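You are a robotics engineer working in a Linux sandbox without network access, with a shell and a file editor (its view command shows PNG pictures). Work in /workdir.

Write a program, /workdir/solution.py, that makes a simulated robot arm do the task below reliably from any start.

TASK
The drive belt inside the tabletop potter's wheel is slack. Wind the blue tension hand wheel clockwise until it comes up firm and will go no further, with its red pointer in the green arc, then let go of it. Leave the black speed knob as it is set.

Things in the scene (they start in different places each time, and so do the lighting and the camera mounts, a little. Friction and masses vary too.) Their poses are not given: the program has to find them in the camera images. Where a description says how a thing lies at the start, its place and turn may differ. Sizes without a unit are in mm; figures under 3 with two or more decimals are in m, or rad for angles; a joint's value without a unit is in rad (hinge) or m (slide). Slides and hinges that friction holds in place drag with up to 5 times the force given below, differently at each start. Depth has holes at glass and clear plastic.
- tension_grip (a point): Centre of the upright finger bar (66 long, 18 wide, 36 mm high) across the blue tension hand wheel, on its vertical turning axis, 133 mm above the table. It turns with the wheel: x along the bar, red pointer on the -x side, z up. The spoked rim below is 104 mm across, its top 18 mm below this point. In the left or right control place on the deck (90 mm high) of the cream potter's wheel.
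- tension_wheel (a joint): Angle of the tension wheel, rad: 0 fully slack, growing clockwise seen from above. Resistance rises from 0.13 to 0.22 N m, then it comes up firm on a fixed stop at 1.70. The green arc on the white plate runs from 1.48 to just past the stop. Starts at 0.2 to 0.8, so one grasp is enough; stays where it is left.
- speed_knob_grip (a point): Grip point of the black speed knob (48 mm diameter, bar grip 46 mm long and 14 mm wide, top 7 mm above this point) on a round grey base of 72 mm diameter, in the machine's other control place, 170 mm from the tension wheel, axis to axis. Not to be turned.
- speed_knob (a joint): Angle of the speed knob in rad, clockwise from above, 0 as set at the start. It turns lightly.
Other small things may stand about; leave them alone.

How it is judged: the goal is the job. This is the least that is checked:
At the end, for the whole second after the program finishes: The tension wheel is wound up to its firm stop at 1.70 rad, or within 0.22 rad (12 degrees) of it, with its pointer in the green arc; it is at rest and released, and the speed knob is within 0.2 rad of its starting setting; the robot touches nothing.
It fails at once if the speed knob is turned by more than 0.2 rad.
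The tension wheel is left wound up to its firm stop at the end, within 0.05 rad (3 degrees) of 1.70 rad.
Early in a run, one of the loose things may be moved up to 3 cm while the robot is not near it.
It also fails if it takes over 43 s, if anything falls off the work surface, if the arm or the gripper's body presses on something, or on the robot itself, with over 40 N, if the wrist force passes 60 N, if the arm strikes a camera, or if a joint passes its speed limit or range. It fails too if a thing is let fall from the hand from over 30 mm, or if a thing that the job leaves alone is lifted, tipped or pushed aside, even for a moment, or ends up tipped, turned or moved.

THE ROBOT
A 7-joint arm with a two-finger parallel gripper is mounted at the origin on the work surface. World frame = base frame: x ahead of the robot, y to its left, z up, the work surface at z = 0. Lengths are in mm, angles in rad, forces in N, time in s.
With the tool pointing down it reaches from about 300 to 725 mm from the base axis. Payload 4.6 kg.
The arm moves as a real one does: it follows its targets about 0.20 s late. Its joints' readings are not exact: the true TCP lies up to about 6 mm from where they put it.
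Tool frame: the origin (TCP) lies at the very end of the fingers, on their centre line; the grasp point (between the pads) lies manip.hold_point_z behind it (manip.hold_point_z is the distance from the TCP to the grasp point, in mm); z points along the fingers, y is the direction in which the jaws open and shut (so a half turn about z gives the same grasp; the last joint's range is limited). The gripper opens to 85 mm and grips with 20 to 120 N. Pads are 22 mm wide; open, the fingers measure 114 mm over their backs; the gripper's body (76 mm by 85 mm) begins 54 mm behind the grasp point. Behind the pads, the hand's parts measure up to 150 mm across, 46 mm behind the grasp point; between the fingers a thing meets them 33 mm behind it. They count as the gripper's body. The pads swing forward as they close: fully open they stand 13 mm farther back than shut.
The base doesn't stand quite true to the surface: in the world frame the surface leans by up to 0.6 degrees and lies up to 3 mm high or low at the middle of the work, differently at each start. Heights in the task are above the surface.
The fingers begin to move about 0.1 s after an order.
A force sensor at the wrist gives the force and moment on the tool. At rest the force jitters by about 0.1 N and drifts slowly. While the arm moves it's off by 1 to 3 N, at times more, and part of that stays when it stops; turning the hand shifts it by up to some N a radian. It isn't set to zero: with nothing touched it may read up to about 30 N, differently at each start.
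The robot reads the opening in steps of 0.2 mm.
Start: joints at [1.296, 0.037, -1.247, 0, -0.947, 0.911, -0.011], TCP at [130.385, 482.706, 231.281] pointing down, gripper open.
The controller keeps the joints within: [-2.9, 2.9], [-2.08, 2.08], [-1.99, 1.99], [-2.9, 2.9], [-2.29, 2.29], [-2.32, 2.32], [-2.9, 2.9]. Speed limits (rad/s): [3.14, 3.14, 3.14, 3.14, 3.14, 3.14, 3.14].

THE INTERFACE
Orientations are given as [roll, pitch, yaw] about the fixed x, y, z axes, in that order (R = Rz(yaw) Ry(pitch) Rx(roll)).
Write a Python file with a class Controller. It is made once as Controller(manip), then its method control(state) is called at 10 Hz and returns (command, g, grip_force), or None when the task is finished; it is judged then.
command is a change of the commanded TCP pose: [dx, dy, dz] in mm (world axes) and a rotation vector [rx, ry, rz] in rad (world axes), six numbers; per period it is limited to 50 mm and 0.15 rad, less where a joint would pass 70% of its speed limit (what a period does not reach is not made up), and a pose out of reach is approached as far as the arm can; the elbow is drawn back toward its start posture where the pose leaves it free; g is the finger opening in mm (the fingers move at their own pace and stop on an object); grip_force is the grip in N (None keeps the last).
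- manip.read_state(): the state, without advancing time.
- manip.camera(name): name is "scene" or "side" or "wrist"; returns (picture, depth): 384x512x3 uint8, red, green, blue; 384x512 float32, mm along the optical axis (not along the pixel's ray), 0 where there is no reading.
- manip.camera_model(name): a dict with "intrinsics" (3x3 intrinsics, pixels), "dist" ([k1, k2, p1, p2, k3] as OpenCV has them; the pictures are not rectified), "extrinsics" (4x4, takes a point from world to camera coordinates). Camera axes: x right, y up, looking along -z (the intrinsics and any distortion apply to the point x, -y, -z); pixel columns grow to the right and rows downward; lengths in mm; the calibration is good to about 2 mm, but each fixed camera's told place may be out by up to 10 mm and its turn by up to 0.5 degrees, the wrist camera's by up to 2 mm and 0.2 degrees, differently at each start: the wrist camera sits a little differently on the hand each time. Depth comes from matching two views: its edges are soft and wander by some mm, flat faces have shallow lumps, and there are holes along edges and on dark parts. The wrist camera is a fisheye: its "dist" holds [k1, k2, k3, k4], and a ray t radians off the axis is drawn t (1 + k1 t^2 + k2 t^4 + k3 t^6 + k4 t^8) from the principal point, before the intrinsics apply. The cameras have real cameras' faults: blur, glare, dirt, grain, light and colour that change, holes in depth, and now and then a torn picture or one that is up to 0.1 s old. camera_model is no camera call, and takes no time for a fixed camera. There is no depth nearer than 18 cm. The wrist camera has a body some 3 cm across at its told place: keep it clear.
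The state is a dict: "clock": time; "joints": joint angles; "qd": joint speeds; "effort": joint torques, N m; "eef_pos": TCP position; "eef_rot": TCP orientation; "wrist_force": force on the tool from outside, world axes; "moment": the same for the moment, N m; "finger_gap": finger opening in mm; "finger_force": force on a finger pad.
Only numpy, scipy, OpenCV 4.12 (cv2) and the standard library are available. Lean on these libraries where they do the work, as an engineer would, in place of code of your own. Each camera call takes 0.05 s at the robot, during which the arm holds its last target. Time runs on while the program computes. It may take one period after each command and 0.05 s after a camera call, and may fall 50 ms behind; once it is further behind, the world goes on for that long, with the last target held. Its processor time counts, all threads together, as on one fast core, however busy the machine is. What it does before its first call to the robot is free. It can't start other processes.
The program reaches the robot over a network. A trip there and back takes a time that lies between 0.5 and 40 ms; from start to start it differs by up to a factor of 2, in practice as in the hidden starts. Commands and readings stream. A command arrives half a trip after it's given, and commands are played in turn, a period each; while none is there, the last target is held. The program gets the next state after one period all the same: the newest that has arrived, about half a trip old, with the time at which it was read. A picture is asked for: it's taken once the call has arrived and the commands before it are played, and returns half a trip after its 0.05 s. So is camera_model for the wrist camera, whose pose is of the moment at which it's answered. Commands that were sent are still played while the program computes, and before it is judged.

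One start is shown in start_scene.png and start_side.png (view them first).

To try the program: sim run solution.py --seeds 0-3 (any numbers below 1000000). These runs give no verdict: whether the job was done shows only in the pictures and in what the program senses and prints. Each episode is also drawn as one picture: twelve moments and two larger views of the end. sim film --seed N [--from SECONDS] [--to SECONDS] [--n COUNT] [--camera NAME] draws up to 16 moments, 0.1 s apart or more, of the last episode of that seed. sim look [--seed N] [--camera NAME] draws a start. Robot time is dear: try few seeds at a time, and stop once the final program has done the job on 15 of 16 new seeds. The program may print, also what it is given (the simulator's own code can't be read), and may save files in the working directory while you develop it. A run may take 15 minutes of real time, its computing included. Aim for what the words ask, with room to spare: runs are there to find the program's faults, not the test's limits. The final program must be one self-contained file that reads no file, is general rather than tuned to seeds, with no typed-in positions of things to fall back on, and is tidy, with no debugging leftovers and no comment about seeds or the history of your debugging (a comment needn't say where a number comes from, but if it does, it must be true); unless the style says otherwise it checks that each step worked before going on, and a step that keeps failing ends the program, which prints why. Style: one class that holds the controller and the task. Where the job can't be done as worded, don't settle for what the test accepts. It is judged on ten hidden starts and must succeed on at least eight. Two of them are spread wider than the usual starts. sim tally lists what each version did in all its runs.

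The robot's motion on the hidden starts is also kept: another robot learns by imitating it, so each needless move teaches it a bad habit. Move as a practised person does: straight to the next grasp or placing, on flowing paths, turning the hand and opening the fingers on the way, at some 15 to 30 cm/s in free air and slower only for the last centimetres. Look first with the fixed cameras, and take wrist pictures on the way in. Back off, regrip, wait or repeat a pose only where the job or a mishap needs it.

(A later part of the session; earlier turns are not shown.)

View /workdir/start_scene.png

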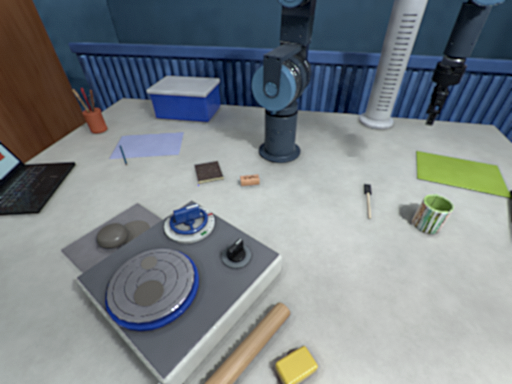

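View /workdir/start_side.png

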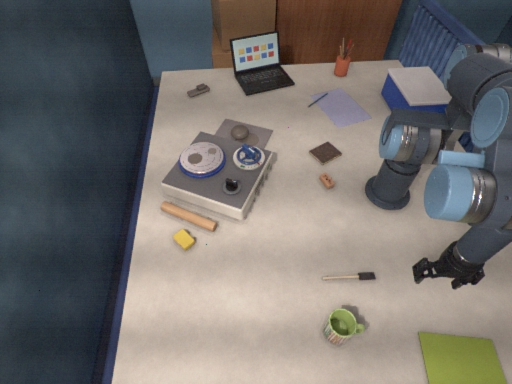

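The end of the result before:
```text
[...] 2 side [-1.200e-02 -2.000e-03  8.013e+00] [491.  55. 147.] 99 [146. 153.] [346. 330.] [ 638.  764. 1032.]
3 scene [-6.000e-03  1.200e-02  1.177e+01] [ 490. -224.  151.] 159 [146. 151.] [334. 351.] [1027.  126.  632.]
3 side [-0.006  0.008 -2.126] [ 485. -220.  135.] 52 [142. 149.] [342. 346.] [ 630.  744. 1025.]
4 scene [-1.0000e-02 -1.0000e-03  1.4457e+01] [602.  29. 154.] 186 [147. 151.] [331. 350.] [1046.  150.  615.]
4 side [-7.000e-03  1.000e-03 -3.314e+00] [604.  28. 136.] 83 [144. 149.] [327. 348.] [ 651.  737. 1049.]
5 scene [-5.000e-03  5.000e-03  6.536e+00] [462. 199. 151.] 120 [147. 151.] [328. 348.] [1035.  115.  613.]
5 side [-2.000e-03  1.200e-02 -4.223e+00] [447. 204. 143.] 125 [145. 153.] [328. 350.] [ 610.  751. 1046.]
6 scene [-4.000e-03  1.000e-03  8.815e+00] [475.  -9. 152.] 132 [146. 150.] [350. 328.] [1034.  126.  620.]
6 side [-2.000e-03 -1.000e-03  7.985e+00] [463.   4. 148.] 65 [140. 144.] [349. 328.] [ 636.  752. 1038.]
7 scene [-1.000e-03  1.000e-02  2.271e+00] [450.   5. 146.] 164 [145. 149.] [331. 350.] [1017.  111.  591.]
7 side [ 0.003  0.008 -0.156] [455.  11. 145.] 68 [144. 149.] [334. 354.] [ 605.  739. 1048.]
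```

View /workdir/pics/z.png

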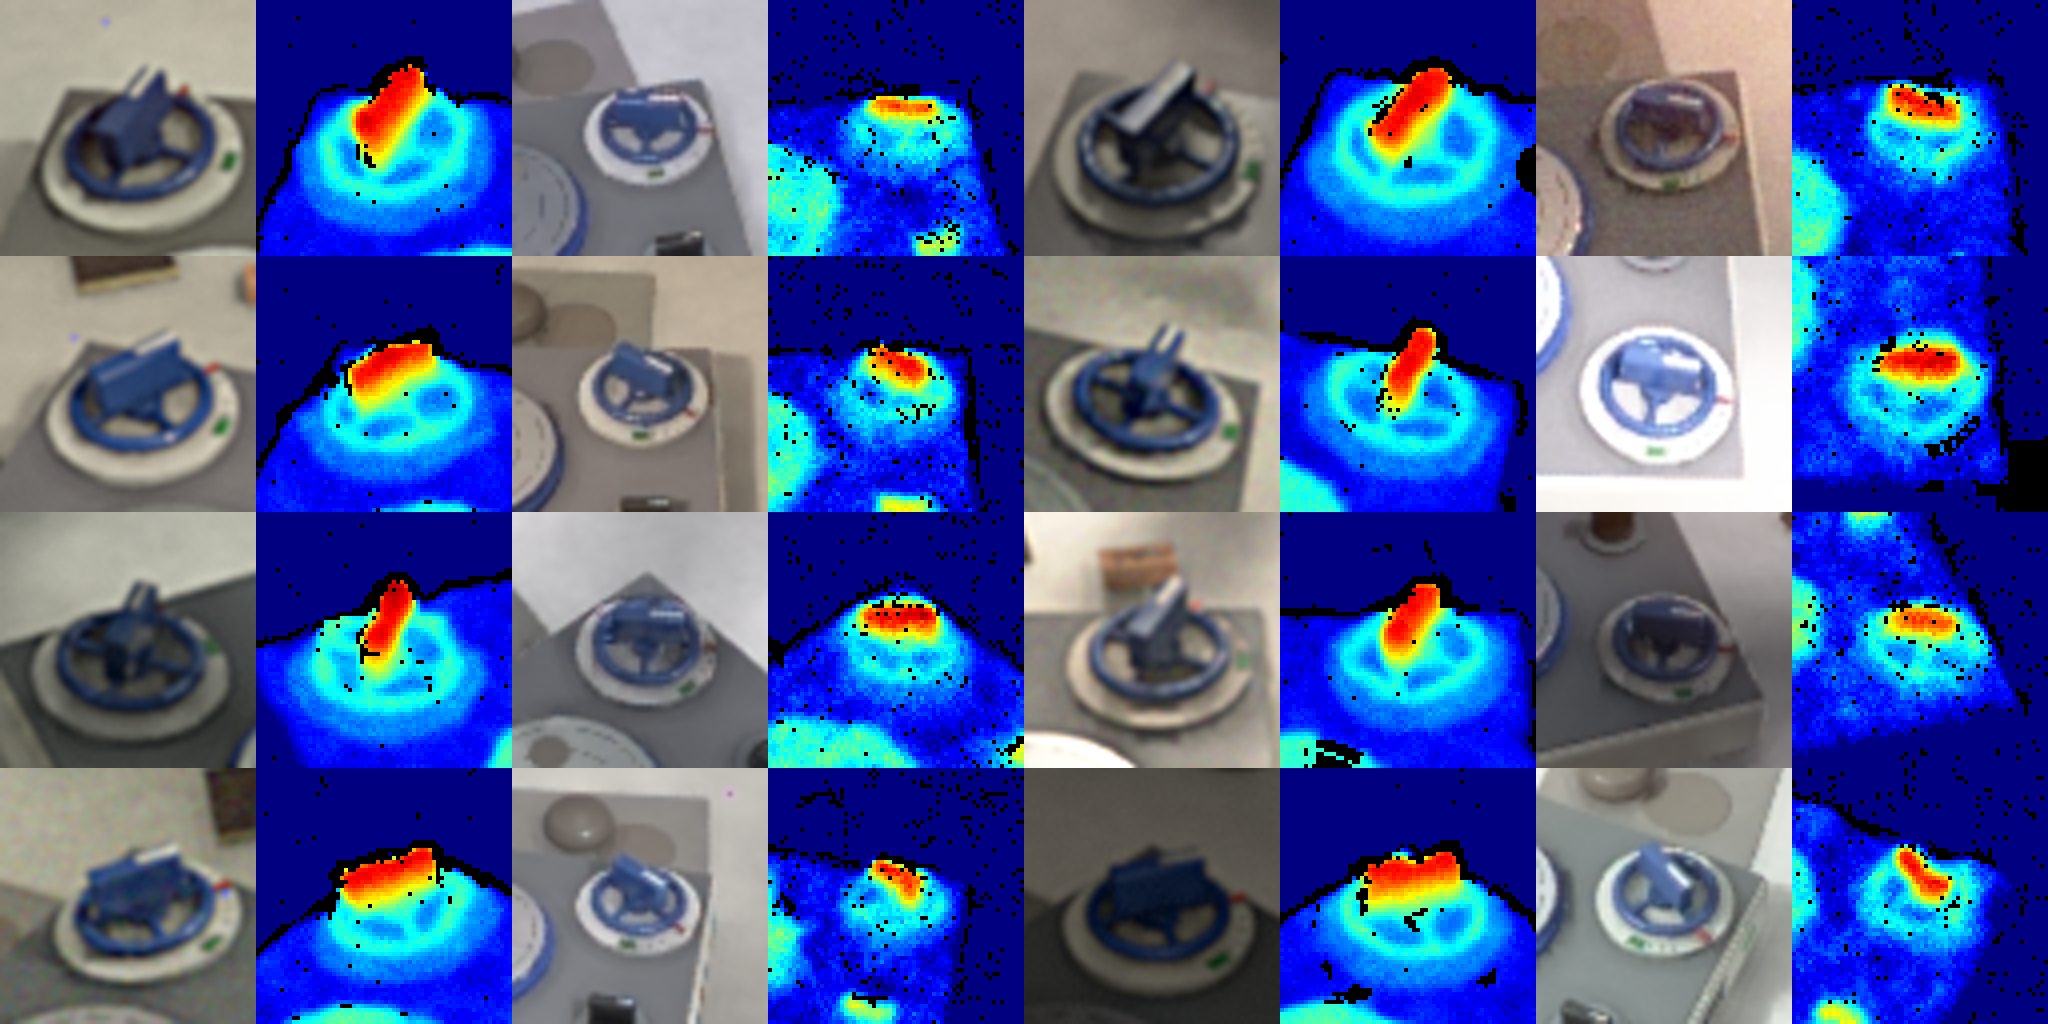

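```bash
cd /workdir; cat > probe.py <<'E'
import numpy as np, pickle, os, cv2
from scipy import ndimage as ni
def cloud(dep,m):
    K=m['intrinsics'];E=m['extrinsics']
    uv=np.stack(np.meshgrid(np.arange(512.),np.arange(384.)),-1).reshape(-1,1,2)
    n=cv2.undistortPoints(uv,K,m['dist']).reshape(384,512,2)
    c=np.dstack([n[...,0]*dep,-n[...,1]*dep,-dep])
    return (c-E[:3,3])@E[:3,:3]
class Controller:
    def __init__(s, m):
        s.m=m; s.g=s.run(); s.log=[]; s.pics=[]
    def control(s, st):
        s.st=st; s.log.append(st)
        return next(s.g,None)
    def pic(s):
        t0=s.m.read_state(); m0=s.m.camera_model('wrist'); p=s.m.camera('wrist'); m1=s.m.camera_model('wrist')
        s.pics.append((t0,m0,p,m1,s.m.read_state()))
    def run(s):
        fx={n:(s.m.camera(n), s.m.camera_model(n)) for n in ('scene','side')}
        (im,dep),m=fx['scene']
        P=cloud(dep,m)
        ok=(dep>0)&(P[...,0]>250)&(P[...,0]<900)&(abs(P[...,1])<450)
        h=P[...,2]-np.median(P[ok][:,2])
        lab,n=ni.label(ok&(h>75)&(h<170)); big=lab==np.argmax(np.bincount(lab.ravel())[1:])+1
        h=P[...,2]-np.median(P[big][:,2])+91
        lab,n=ni.label(big&(h>137)); top=lab==np.argmax(np.bincount(lab.ravel())[1:])+1
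        q=P[top][:,:2];c=q.mean(0);v=np.linalg.svd(q-c,full_matrices=False)[2][0]
        v*=np.sign(v[0]);yaw=np.arctan2(v[1],v[0]);print(c,yaw)
        p0=s.st['eef_pos'].copy();y0=s.st['eef_rot'][2];N=35;last=0
        for i in range(1,N+1):
            u=i/N;u=u*u*(3-2*u);du=u-last;last=u
            yield np.r_[(c-p0[:2])*du,0,0,0,(yaw-y0)*du],55,None
            if i in (28,32,35): s.pic()
        for i in range(6): yield np.zeros(6),55,None
        s.pic()
        for i in range(5): yield np.r_[0,0,-8.,0,0,0],55,None
        s.pic()
        for i in range(6): yield np.zeros(6),55,None
        s.pic()
        print(s.st['eef_pos'],s.st['eef_rot'],s.st['joints'])
        pickle.dump((fx,s.log,s.pics,c,yaw),open(f'data/probe_{int(c[0])}_{int(c[1])}.pkl','wb'))
E
sim run probe.py --seeds 1-4; ls data
```

```text
seed 1: ran (7.25 s)
  peaks (forces smoothed over 0.04 s; joint_speed as a share of its limit): {'wrist_N': 0.79, 'joint_speed': 0.19}
  printed:
    [492.79768224  50.78786744] -0.17947044361392547
    [492.91208002  50.94864115 191.37075366] [ 3.14154780e+00 -1.22887644e-04 -1.79485712e-01] [ 9.16891949e-02  1.83614499e-02 -1.34751521e+00 -7.77585283e-05
     -9.45675259e-01  8.29934351e-01  2.71125193e-01]
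seed 2: ran (7.27 s)
  peaks (forces smoothed over 0.04 s; joint_speed as a share of its limit): {'wrist_N': 1.06, 'joint_speed': 0.25}
  printed:
    [ 584.33546042 -117.50195522] -0.1334135061965715
    [ 584.5911375  -117.31492245  191.42698157] [-3.14156663e+00 -4.34630665e-04 -1.33430346e-01] [-2.07552929e-01  3.37599169e-01 -1.03250300e+00  5.93255991e-05
     -7.83801943e-01  9.87257033e-01 -7.41446725e-02]
seed 3: ran (7.23 s)
  peaks (forces smoothed over 0.04 s; joint_speed as a share of its limit): {'wrist_N': 0.99, 'joint_speed': 0.26}
  printed:
    [ 527.54467421 -112.42914263] -0.686018400107825
    [ 527.64072916 -112.35772708  191.38444776] [-3.14159089e+00 -1.56959867e-04 -6.86039751e-01] [-2.20203731e-01  1.55378636e-01 -1.21836175e+00 -7.02866763e-05
     -8.77579044e-01  8.90132195e-01  4.65788366e-01]
seed 4: ran (7.41 s)
  peaks (forces smoothed over 0.04 s; joint_speed as a share of its limit): {'wrist_N': 0.94, 'joint_speed': 0.2}
  printed:
    [602.56206295  29.06559843] -0.35215431651397705
    [602.78350954  29.28309302 191.42023083] [-3.14140212e+00 -3.21461273e-04 -3.52174409e-01] [ 3.91545130e-02  3.61740795e-01 -1.00683871e+00  5.46283197e-05
     -7.70804395e-01  1.00183892e+00  3.91305955e-01]
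seed 1 drawn, picture: /workdir/pics/film_12_1.png
seed 2 drawn, picture: /workdir/pics/film_12_2.png
seed 3 drawn, picture: /workdir/pics/film_12_3.png
seed 4 drawn, picture: /workdir/pics/film_12_4.png
4 run
cap_0.pkl
cap_1.pkl
cap_2.pkl
cap_3.pkl
cap_4.pkl
cap_5.pkl
cap_6.pkl
cap_7.pkl
probe_492_50.pkl
probe_527_-112.pkl
probe_584_-117.pkl
probe_602_29.pkl
```

```bash
cd /workdir; cat > v3.py <<'E'
import pickle,cv2,numpy as np,glob
def wcloud(dep,m):
    K=m['intrinsics'];E=m['extrinsics']
    uv=np.stack(np.meshgrid(np.arange(512.),np.arange(384.)),-1).reshape(-1,1,2)
    n=cv2.fisheye.undistortPoints(uv,K,m['dist']).reshape(384,512,2)
    c=np.dstack([n[...,0]*dep,-n[...,1]*dep,-dep])
    return (c-E[:3,3])@E[:3,:3]
def ortho(im,m,c,z,R=90,s=0.5):
    g=np.arange(-R,R,s);X,Y=np.meshgrid(g,-g)
    P=np.dstack([X+c[0],Y+c[1],X*0+z]).reshape(-1,3);E=m['extrinsics']
    q=(P@E[:3,:3].T+E[:3,3])*[1,-1,-1]
    uv=cv2.fisheye.distortPoints((q[:,:2]/q[:,2:]).reshape(-1,1,2),m['intrinsics'],m['dist']).reshape(len(g),len(g),2).astype('f4')
    return cv2.remap(im,uv,None,cv2.INTER_CUBIC)
if __name__=='__main__':
  rows=[]
  for f in sorted(glob.glob('data/probe*')):
    fx,log,pics,c,yaw=pickle.load(open(f,'rb'))
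    row=[]
    for i in (0,3,5):
        t0,m0,(im,dep),m1,t1=pics[i]
        P=wcloud(dep,m1)
        hh=cv2.applyColorMap(np.clip((P[...,2]-80)/80*255,0,255).astype('u1'),cv2.COLORMAP_JET);hh[dep==0]=0
        sl=np.s_[130:270,186:326] if i else np.s_[110:290,186:366]
        row+=[cv2.resize(im[sl][...,::-1],(340,340),interpolation=cv2.INTER_CUBIC),cv2.resize(hh[sl],(340,340),interpolation=0)]
    for t0,m0,(im,dep),m1,t1 in pics:
        cp=lambda m:-m['extrinsics'][:3,:3].T@m['extrinsics'][:3,3]
        P=wcloud(dep,m1);r=np.hypot(*(P[...,:2]-c).transpose(2,0,1))
        top=(dep>0)&(r<50)&(P[...,2]>138)&(P[...,2]<165)
        dk=(dep>0)&(r>75)&(r<110)&(abs(P[...,2]-90)<10)
        q=P[top][:,:2];v=np.linalg.svd(q-q.mean(0),full_matrices=False)[2][0];v*=np.sign(v[0])
        print(round(t0['clock'],2),round(t1['clock'],2),np.round(cp(m0),1),np.round(cp(m1)-cp(m0),1),top.sum(),np.round(q.mean(0)-c,1),np.round(np.arctan2(v[1],v[0])-yaw,3),np.round(np.median(P[top][:,2]),1),np.round(np.median(P[dk][:,2]),1),np.round(cv2.minAreaRect(q.astype('f4'))[1]))
    print()
    rows.append(np.hstack(row))
  cv2.imwrite('pics/z.png',np.vstack(rows))
E
python3 v3.py
```

View /workdir/pics/z.png

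```text
2.92 3.03 [518.1 109.  373.1] [  9.4 -15.5  -0. ] 390 [ 1.9 -9.2] -0.063 146.4 85.5 [20. 66.]
3.43 3.53 [554.7  49.2 373.5] [ 4.9 -8.3 -0. ] 349 [ 0.3 -4.6] -0.034 146.8 85.3 [18. 68.]
3.83 3.93 [568.9  24.6 373.6] [ 1.5 -2.6 -0. ] 332 [-1.5 -0.9] -0.021 146.5 85.3 [18. 64.]
4.53 4.64 [571.9  19.2 373.6] [ 0. -0. -0.] 336 [-2.7  0.9] -0.045 146.5 85.3 [18. 67.]
5.14 5.24 [572.   19.1 348.2] [-0.  -0.  -6.4] 363 [-2.7  0.6] -0.057 141.9 81.4 [54. 62.]
5.84 5.94 [572.   19.1 333.6] [-0. -0. -0.] 483 [-2.6  0.3] -0.022 146.7 85.3 [66. 73.]

2.92 3.02 [534.8 -61.  373.4] [  7.6 -18.9  -0. ] 385 [ -2.7 -14.9] -0.063 143.2 82.6 [18. 64.]
3.42 3.52 [ 566.6 -139.7  373.6] [  4.2 -10.7  -0. ] 333 [ -1.7 -10.2] -0.039 143.4 82.6 [18. 64.]
3.83 3.92 [ 578.8 -171.5  373.6] [ 1.2 -3.4 -0.1] 289 [-5.  -4.8] -0.017 143.6 82.7 [16. 66.]
4.53 4.62 [ 581.3 -178.4  373.6] [ 0. -0. -0.] 291 [-5.9 -3. ] -0.03 143.7 82.8 [17. 64.]
5.12 5.22 [ 581.4 -178.5  348.2] [-0.   0.  -6.4] 287 [-7.1 -1.9] -0.044 138.9 89.6 [54. 63.]
5.83 5.92 [ 581.3 -178.5  333.7] [-0.  0. -0.] 418 [-6.1 -3.2] -0.019 143.8 82.9 [34. 66.]

2.92 3.03 [596.5 -30.2 373.5] [ 10.9 -18.2  -0.1] 371 [  6.1 -25.3] -0.036 145.9 86.2 [21. 64.]
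3.43 3.54 [ 642.  -106.2  373.6] [  6.8 -11.7  -0.1] 367 [  4.7 -14.4] -0.041 145.8 85.7 [18. 67.]
3.84 3.94 [ 660.9 -138.4  373.7] [ 2.  -3.4 -0.1] 312 [ 2.5 -9.5] -0.011 146.0 85.6 [17. 64.]
4.54 4.65 [ 664.9 -145.4  373.6] [ 0. -0.  0.] 325 [ 1.4 -6.7] -0.047 145.9 85.7 [17. 65.]
5.15 5.26 [ 664.9 -145.4  348.1] [ 0. -0. -7.] 325 [ 1.2 -6.8] -0.01 140.4 80.8 [15. 61.]
5.86 5.96 [ 665.  -145.4  333.7] [ 0. -0.  0.] 457 [ 1.8 -6.5] -0.032 145.8 85.3 [68. 66.]

2.94 3.07 [607.5  78.9 373.3] [ 12.7 -17.7  -0.1] 430 [  6.  -12.2] -0.048 147.4 86.1 [20. 67.]
3.47 3.59 [653.4  15.7 373.6] [  7.1 -10.1  -0.1] 368 [ 5.4 -7.9] -0.017 147.2 86.0 [18. 67.]
3.89 4.02 [671.4 -10.1 373.6] [ 2.  -2.9 -0.1] 335 [ 2.4 -4.2] -0.024 147.3 86.0 [17. 69.]
4.62 4.75 [675.1 -15.6 373.6] [ 0. -0.  0.] 343 [ 1.4 -3. ] -0.013 147.5 86.1 [18. 70.]
5.25 5.38 [675.2 -15.7 348.2] [-0.1 -0.  -7.6] 375 [ 1.  -2.7] -0.026 142.0 81.0 [17. 66.]
5.97 6.1 [675.2 -15.7 333.7] [0. 0. 0.] 473 [ 1.6 -2.6] -0.03 147.5 86.0 [63. 68.]
```

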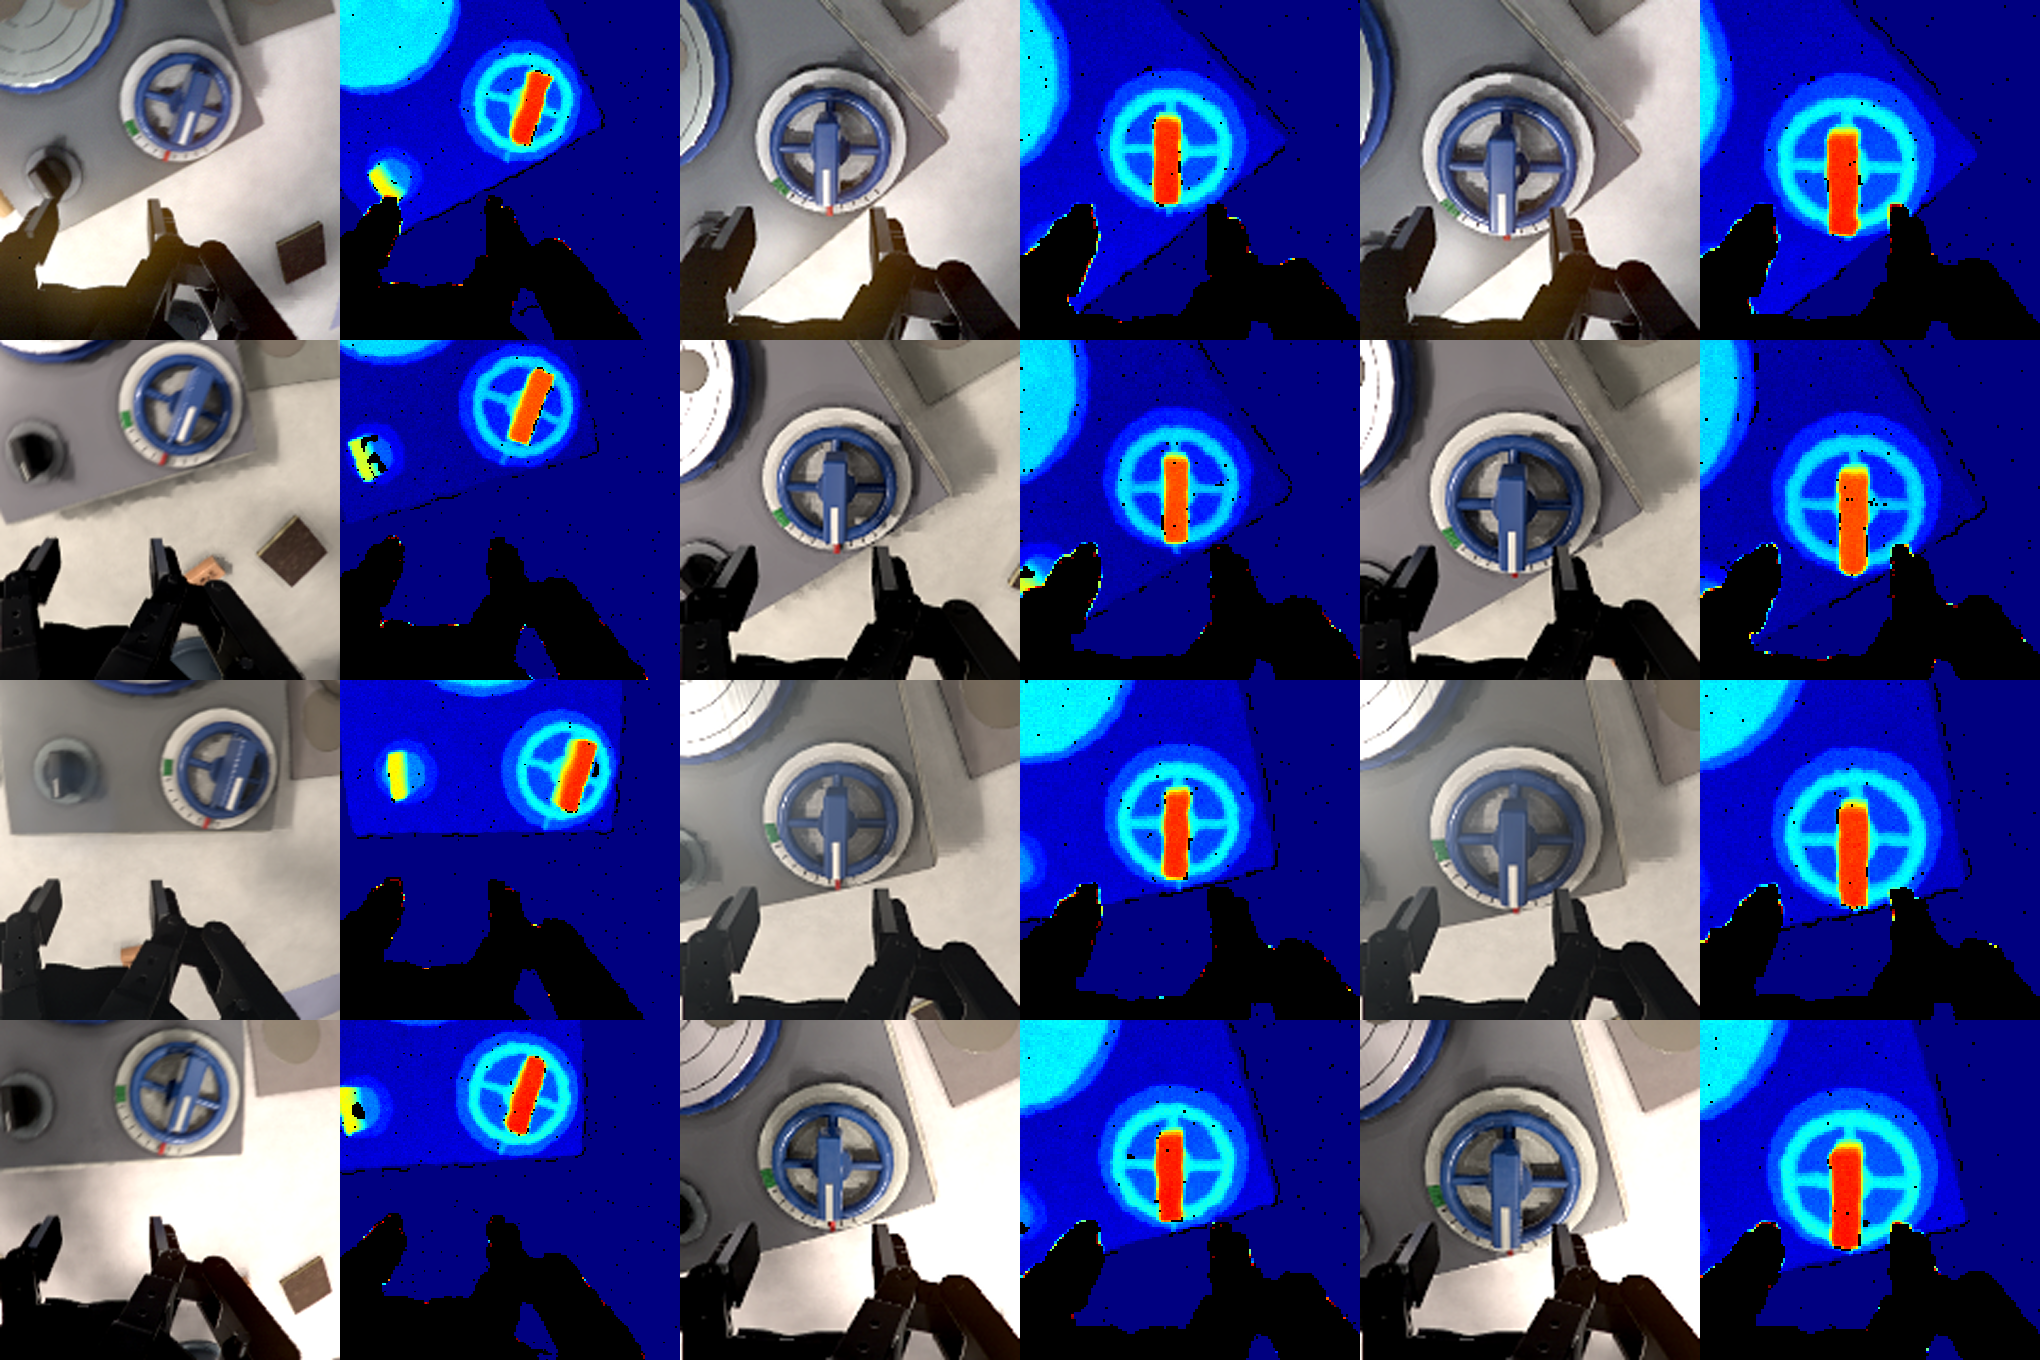

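```bash
cd /workdir; cat > v4.py <<'E'
from v3 import *
from scipy.spatial.transform import Rotation as R
rows=[]
for f in sorted(glob.glob('data/probe*')):
    fx,log,pics,c,yaw=pickle.load(open(f,'rb'))
    row=[]
    for k in (1,2,3,5):
        t0,m0,(im,dep),m1,t1=pics[k]
        P=wcloud(dep,m0);r=np.hypot(*(P[...,:2]-c).transpose(2,0,1))
        top=(dep>0)&(r<50)&(P[...,2]>138)&(P[...,2]<165);zt=np.median(P[top][:,2]);cc=np.median(P[top][:,:2],0)
        pl=(dep>0)&(r>58)&(r<64);
        row.append(ortho(im,m0,cc,zt-55)[...,::-1])
        print(np.round(cc-c,1),round(zt,1),np.round(np.median(P[pl][:,2])-zt,1), np.round(t0['eef_pos'],1),np.round(t1['eef_pos'],1))
    rows.append(np.hstack(row))
for s in log[40:54]: print(round(s['clock'],2),np.round(s['eef_pos'],1),np.round(s['wrist_force'],1),np.round(s['moment'],3),s['finger_gap'])
for s in log[:40:2]: print(round(s['clock'],2),np.round(s['eef_rot'][2],2),np.round(s['wrist_force'],1),np.round(s['moment'],3),s['finger_gap'])
cv2.imwrite('pics/z.png',np.vstack(rows))
E
python3 v4.py
```

View /workdir/pics/z.png

```text
[-3.8  2.1] 146.9 -52.1 [472.1  75.9 231.3] [478.7  68.  231.2]
[-1.8  1.1] 146.6 -52.2 [489.   55.8 231.3] [491.1  53.2 231.3]
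[-2.5  0.7] 146.5 -52.1 [492.8  51.  231.3] [492.9  51.  231.3]
[-1.7  0.2] 146.8 -52.3 [492.9  50.9 191.4] [492.9  50.9 191.3]
[-5.6 -1.2] 143.5 -52.3 [504.8 -77.8 231.4] [512.  -88.7 231.3]
[-6.1 -2.4] 143.6 -52.2 [ 523.3 -105.7  231.4] [ 525.7 -109.3  231.3]
[-5.7 -3.3] 143.7 -52.3 [ 527.6 -112.2  231.3] [ 527.6 -112.3  231.3]
[-5.8 -3.9] 143.8 -52.2 [ 527.6 -112.4  191.4] [ 527.6 -112.4  191.4]
[-0.4 -4.1] 145.9 -50.8 [558.  -82.5 231.4] [566.8 -94.3 231.3]
[ 0.5 -6.8] 146.1 -51.1 [ 579.5 -110.7  231.4] [ 582.2 -114.3  231.3]
[ 2.  -6.9] 145.9 -50.8 [ 584.4 -117.2  231.3] [ 584.5 -117.3  231.3]
[ 2.7 -6.8] 145.8 -51.2 [ 584.6 -117.3  191.4] [ 584.6 -117.3  191.4]
[-1.2  0.7] 147.3 -51.0 [574.9  56.2 231.4] [585.5  46.  231.3]
[ 1.1 -1.9] 147.4 -51.1 [597.4  34.5 231.4] [600.7  31.2 231.3]
[ 2.5 -3. ] 147.5 -51.1 [602.7  29.3 231.3] [602.7  29.3 231.4]
[ 2.6 -3. ] 147.5 -51.2 [602.8  29.3 191.4] [602.8  29.3 191.4]
4.52 [602.6  29.3 231.3] [-17.6  -0.   -5.4] [ 0.01   0.484 -0.061] 54.931
4.62 [602.7  29.3 231.3] [-17.5  -0.1  -5.6] [ 0.023  0.485 -0.052] 54.931
4.85 [602.7  29.3 231.4] [-17.4  -0.1  -5.3] [ 0.027  0.484 -0.061] 54.931
4.95 [602.7  29.3 228.9] [-17.8   0.3  -5. ] [ 0.029  0.482 -0.051] 54.931
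5.05 [602.8  29.3 222.8] [-17.2   0.5  -5.7] [ 0.023  0.486 -0.052] 54.931
5.15 [602.8  29.3 215.6] [-17.5   1.   -5.4] [ 0.024  0.482 -0.054] 54.931
5.25 [602.7  29.3 207.9] [-16.8  -0.1  -5.8] [ 0.024  0.479 -0.045] 54.931
5.47 [602.3  29.3 193.9] [-17.2  -0.3  -6.1] [ 0.011  0.474 -0.05 ] 54.931
5.58 [602.5  29.3 192.3] [-17.2  -0.1  -5.6] [ 0.025  0.463 -0.047] 54.931
5.67 [602.7  29.3 191.8] [-17.4  -0.2  -5.2] [ 0.011  0.473 -0.053] 54.931
5.78 [602.7  29.3 191.5] [-17.6  -0.2  -5.2] [ 0.018  0.479 -0.051] 54.931
5.88 [602.7  29.3 191.4] [-17.5  -0.1  -5.5] [ 0.025  0.483 -0.052] 54.931
5.97 [602.8  29.3 191.4] [-17.4   0.   -5.5] [ 0.021  0.477 -0.057] 54.931
0.0 1.31 [-17.8  -1.4  -5.4] [ 0.025  0.558 -0.184] 85.412
0.34 1.31 [-17.9  -1.5  -5.5] [ 0.021  0.578 -0.203] 76.61
0.54 1.29 [-18.4  -1.   -5.9] [ 0.027  0.573 -0.195] 55.094
0.74 1.25 [-18.2  -1.   -5.4] [ 0.036  0.566 -0.183] 54.931
0.94 1.18 [-17.6  -0.1  -6.3] [ 0.04   0.574 -0.192] 54.931
1.14 1.09 [-18.3  -0.2  -5.3] [ 0.037  0.563 -0.206] 54.931
1.34 0.98 [-16.8  -1.   -5.4] [ 0.039  0.55  -0.203] 54.931
1.54 0.86 [-17.8  -1.8  -6.3] [ 0.048  0.55  -0.202] 54.931
1.74 0.73 [-18.   -1.1  -6.4] [ 0.039  0.539 -0.198] 54.931
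1.94 0.59 [-18.   -1.7  -4.5] [ 0.043  0.531 -0.185] 54.931
2.14 0.45 [-18.4   1.6  -5.3] [ 0.045  0.519 -0.176] 54.931
2.34 0.31 [-17.9  -0.3  -5.7] [ 0.039  0.506 -0.159] 54.931
2.54 0.17 [-18.6  -0.7  -5.1] [ 0.03   0.496 -0.138] 54.931
2.74 0.05 [-18.    0.1  -5.1] [ 0.028  0.498 -0.121] 54.931
2.94 -0.07 [-17.3   2.   -5. ] [ 0.032  0.473 -0.111] 54.931
3.27 -0.19 [-17.2   0.2  -5.6] [ 0.057  0.495 -0.081] 54.931
3.47 -0.25 [-16.9  -0.5  -6.2] [ 0.016  0.474 -0.068] 54.931
3.79 -0.32 [-17.4   0.4  -5.4] [ 0.033  0.489 -0.067] 54.931
4.12 -0.35 [-17.5  -0.   -5.7] [ 0.012  0.487 -0.04 ] 54.931
4.32 -0.35 [-17.4  -0.2  -5.7] [ 0.016  0.479 -0.057] 54.931
```

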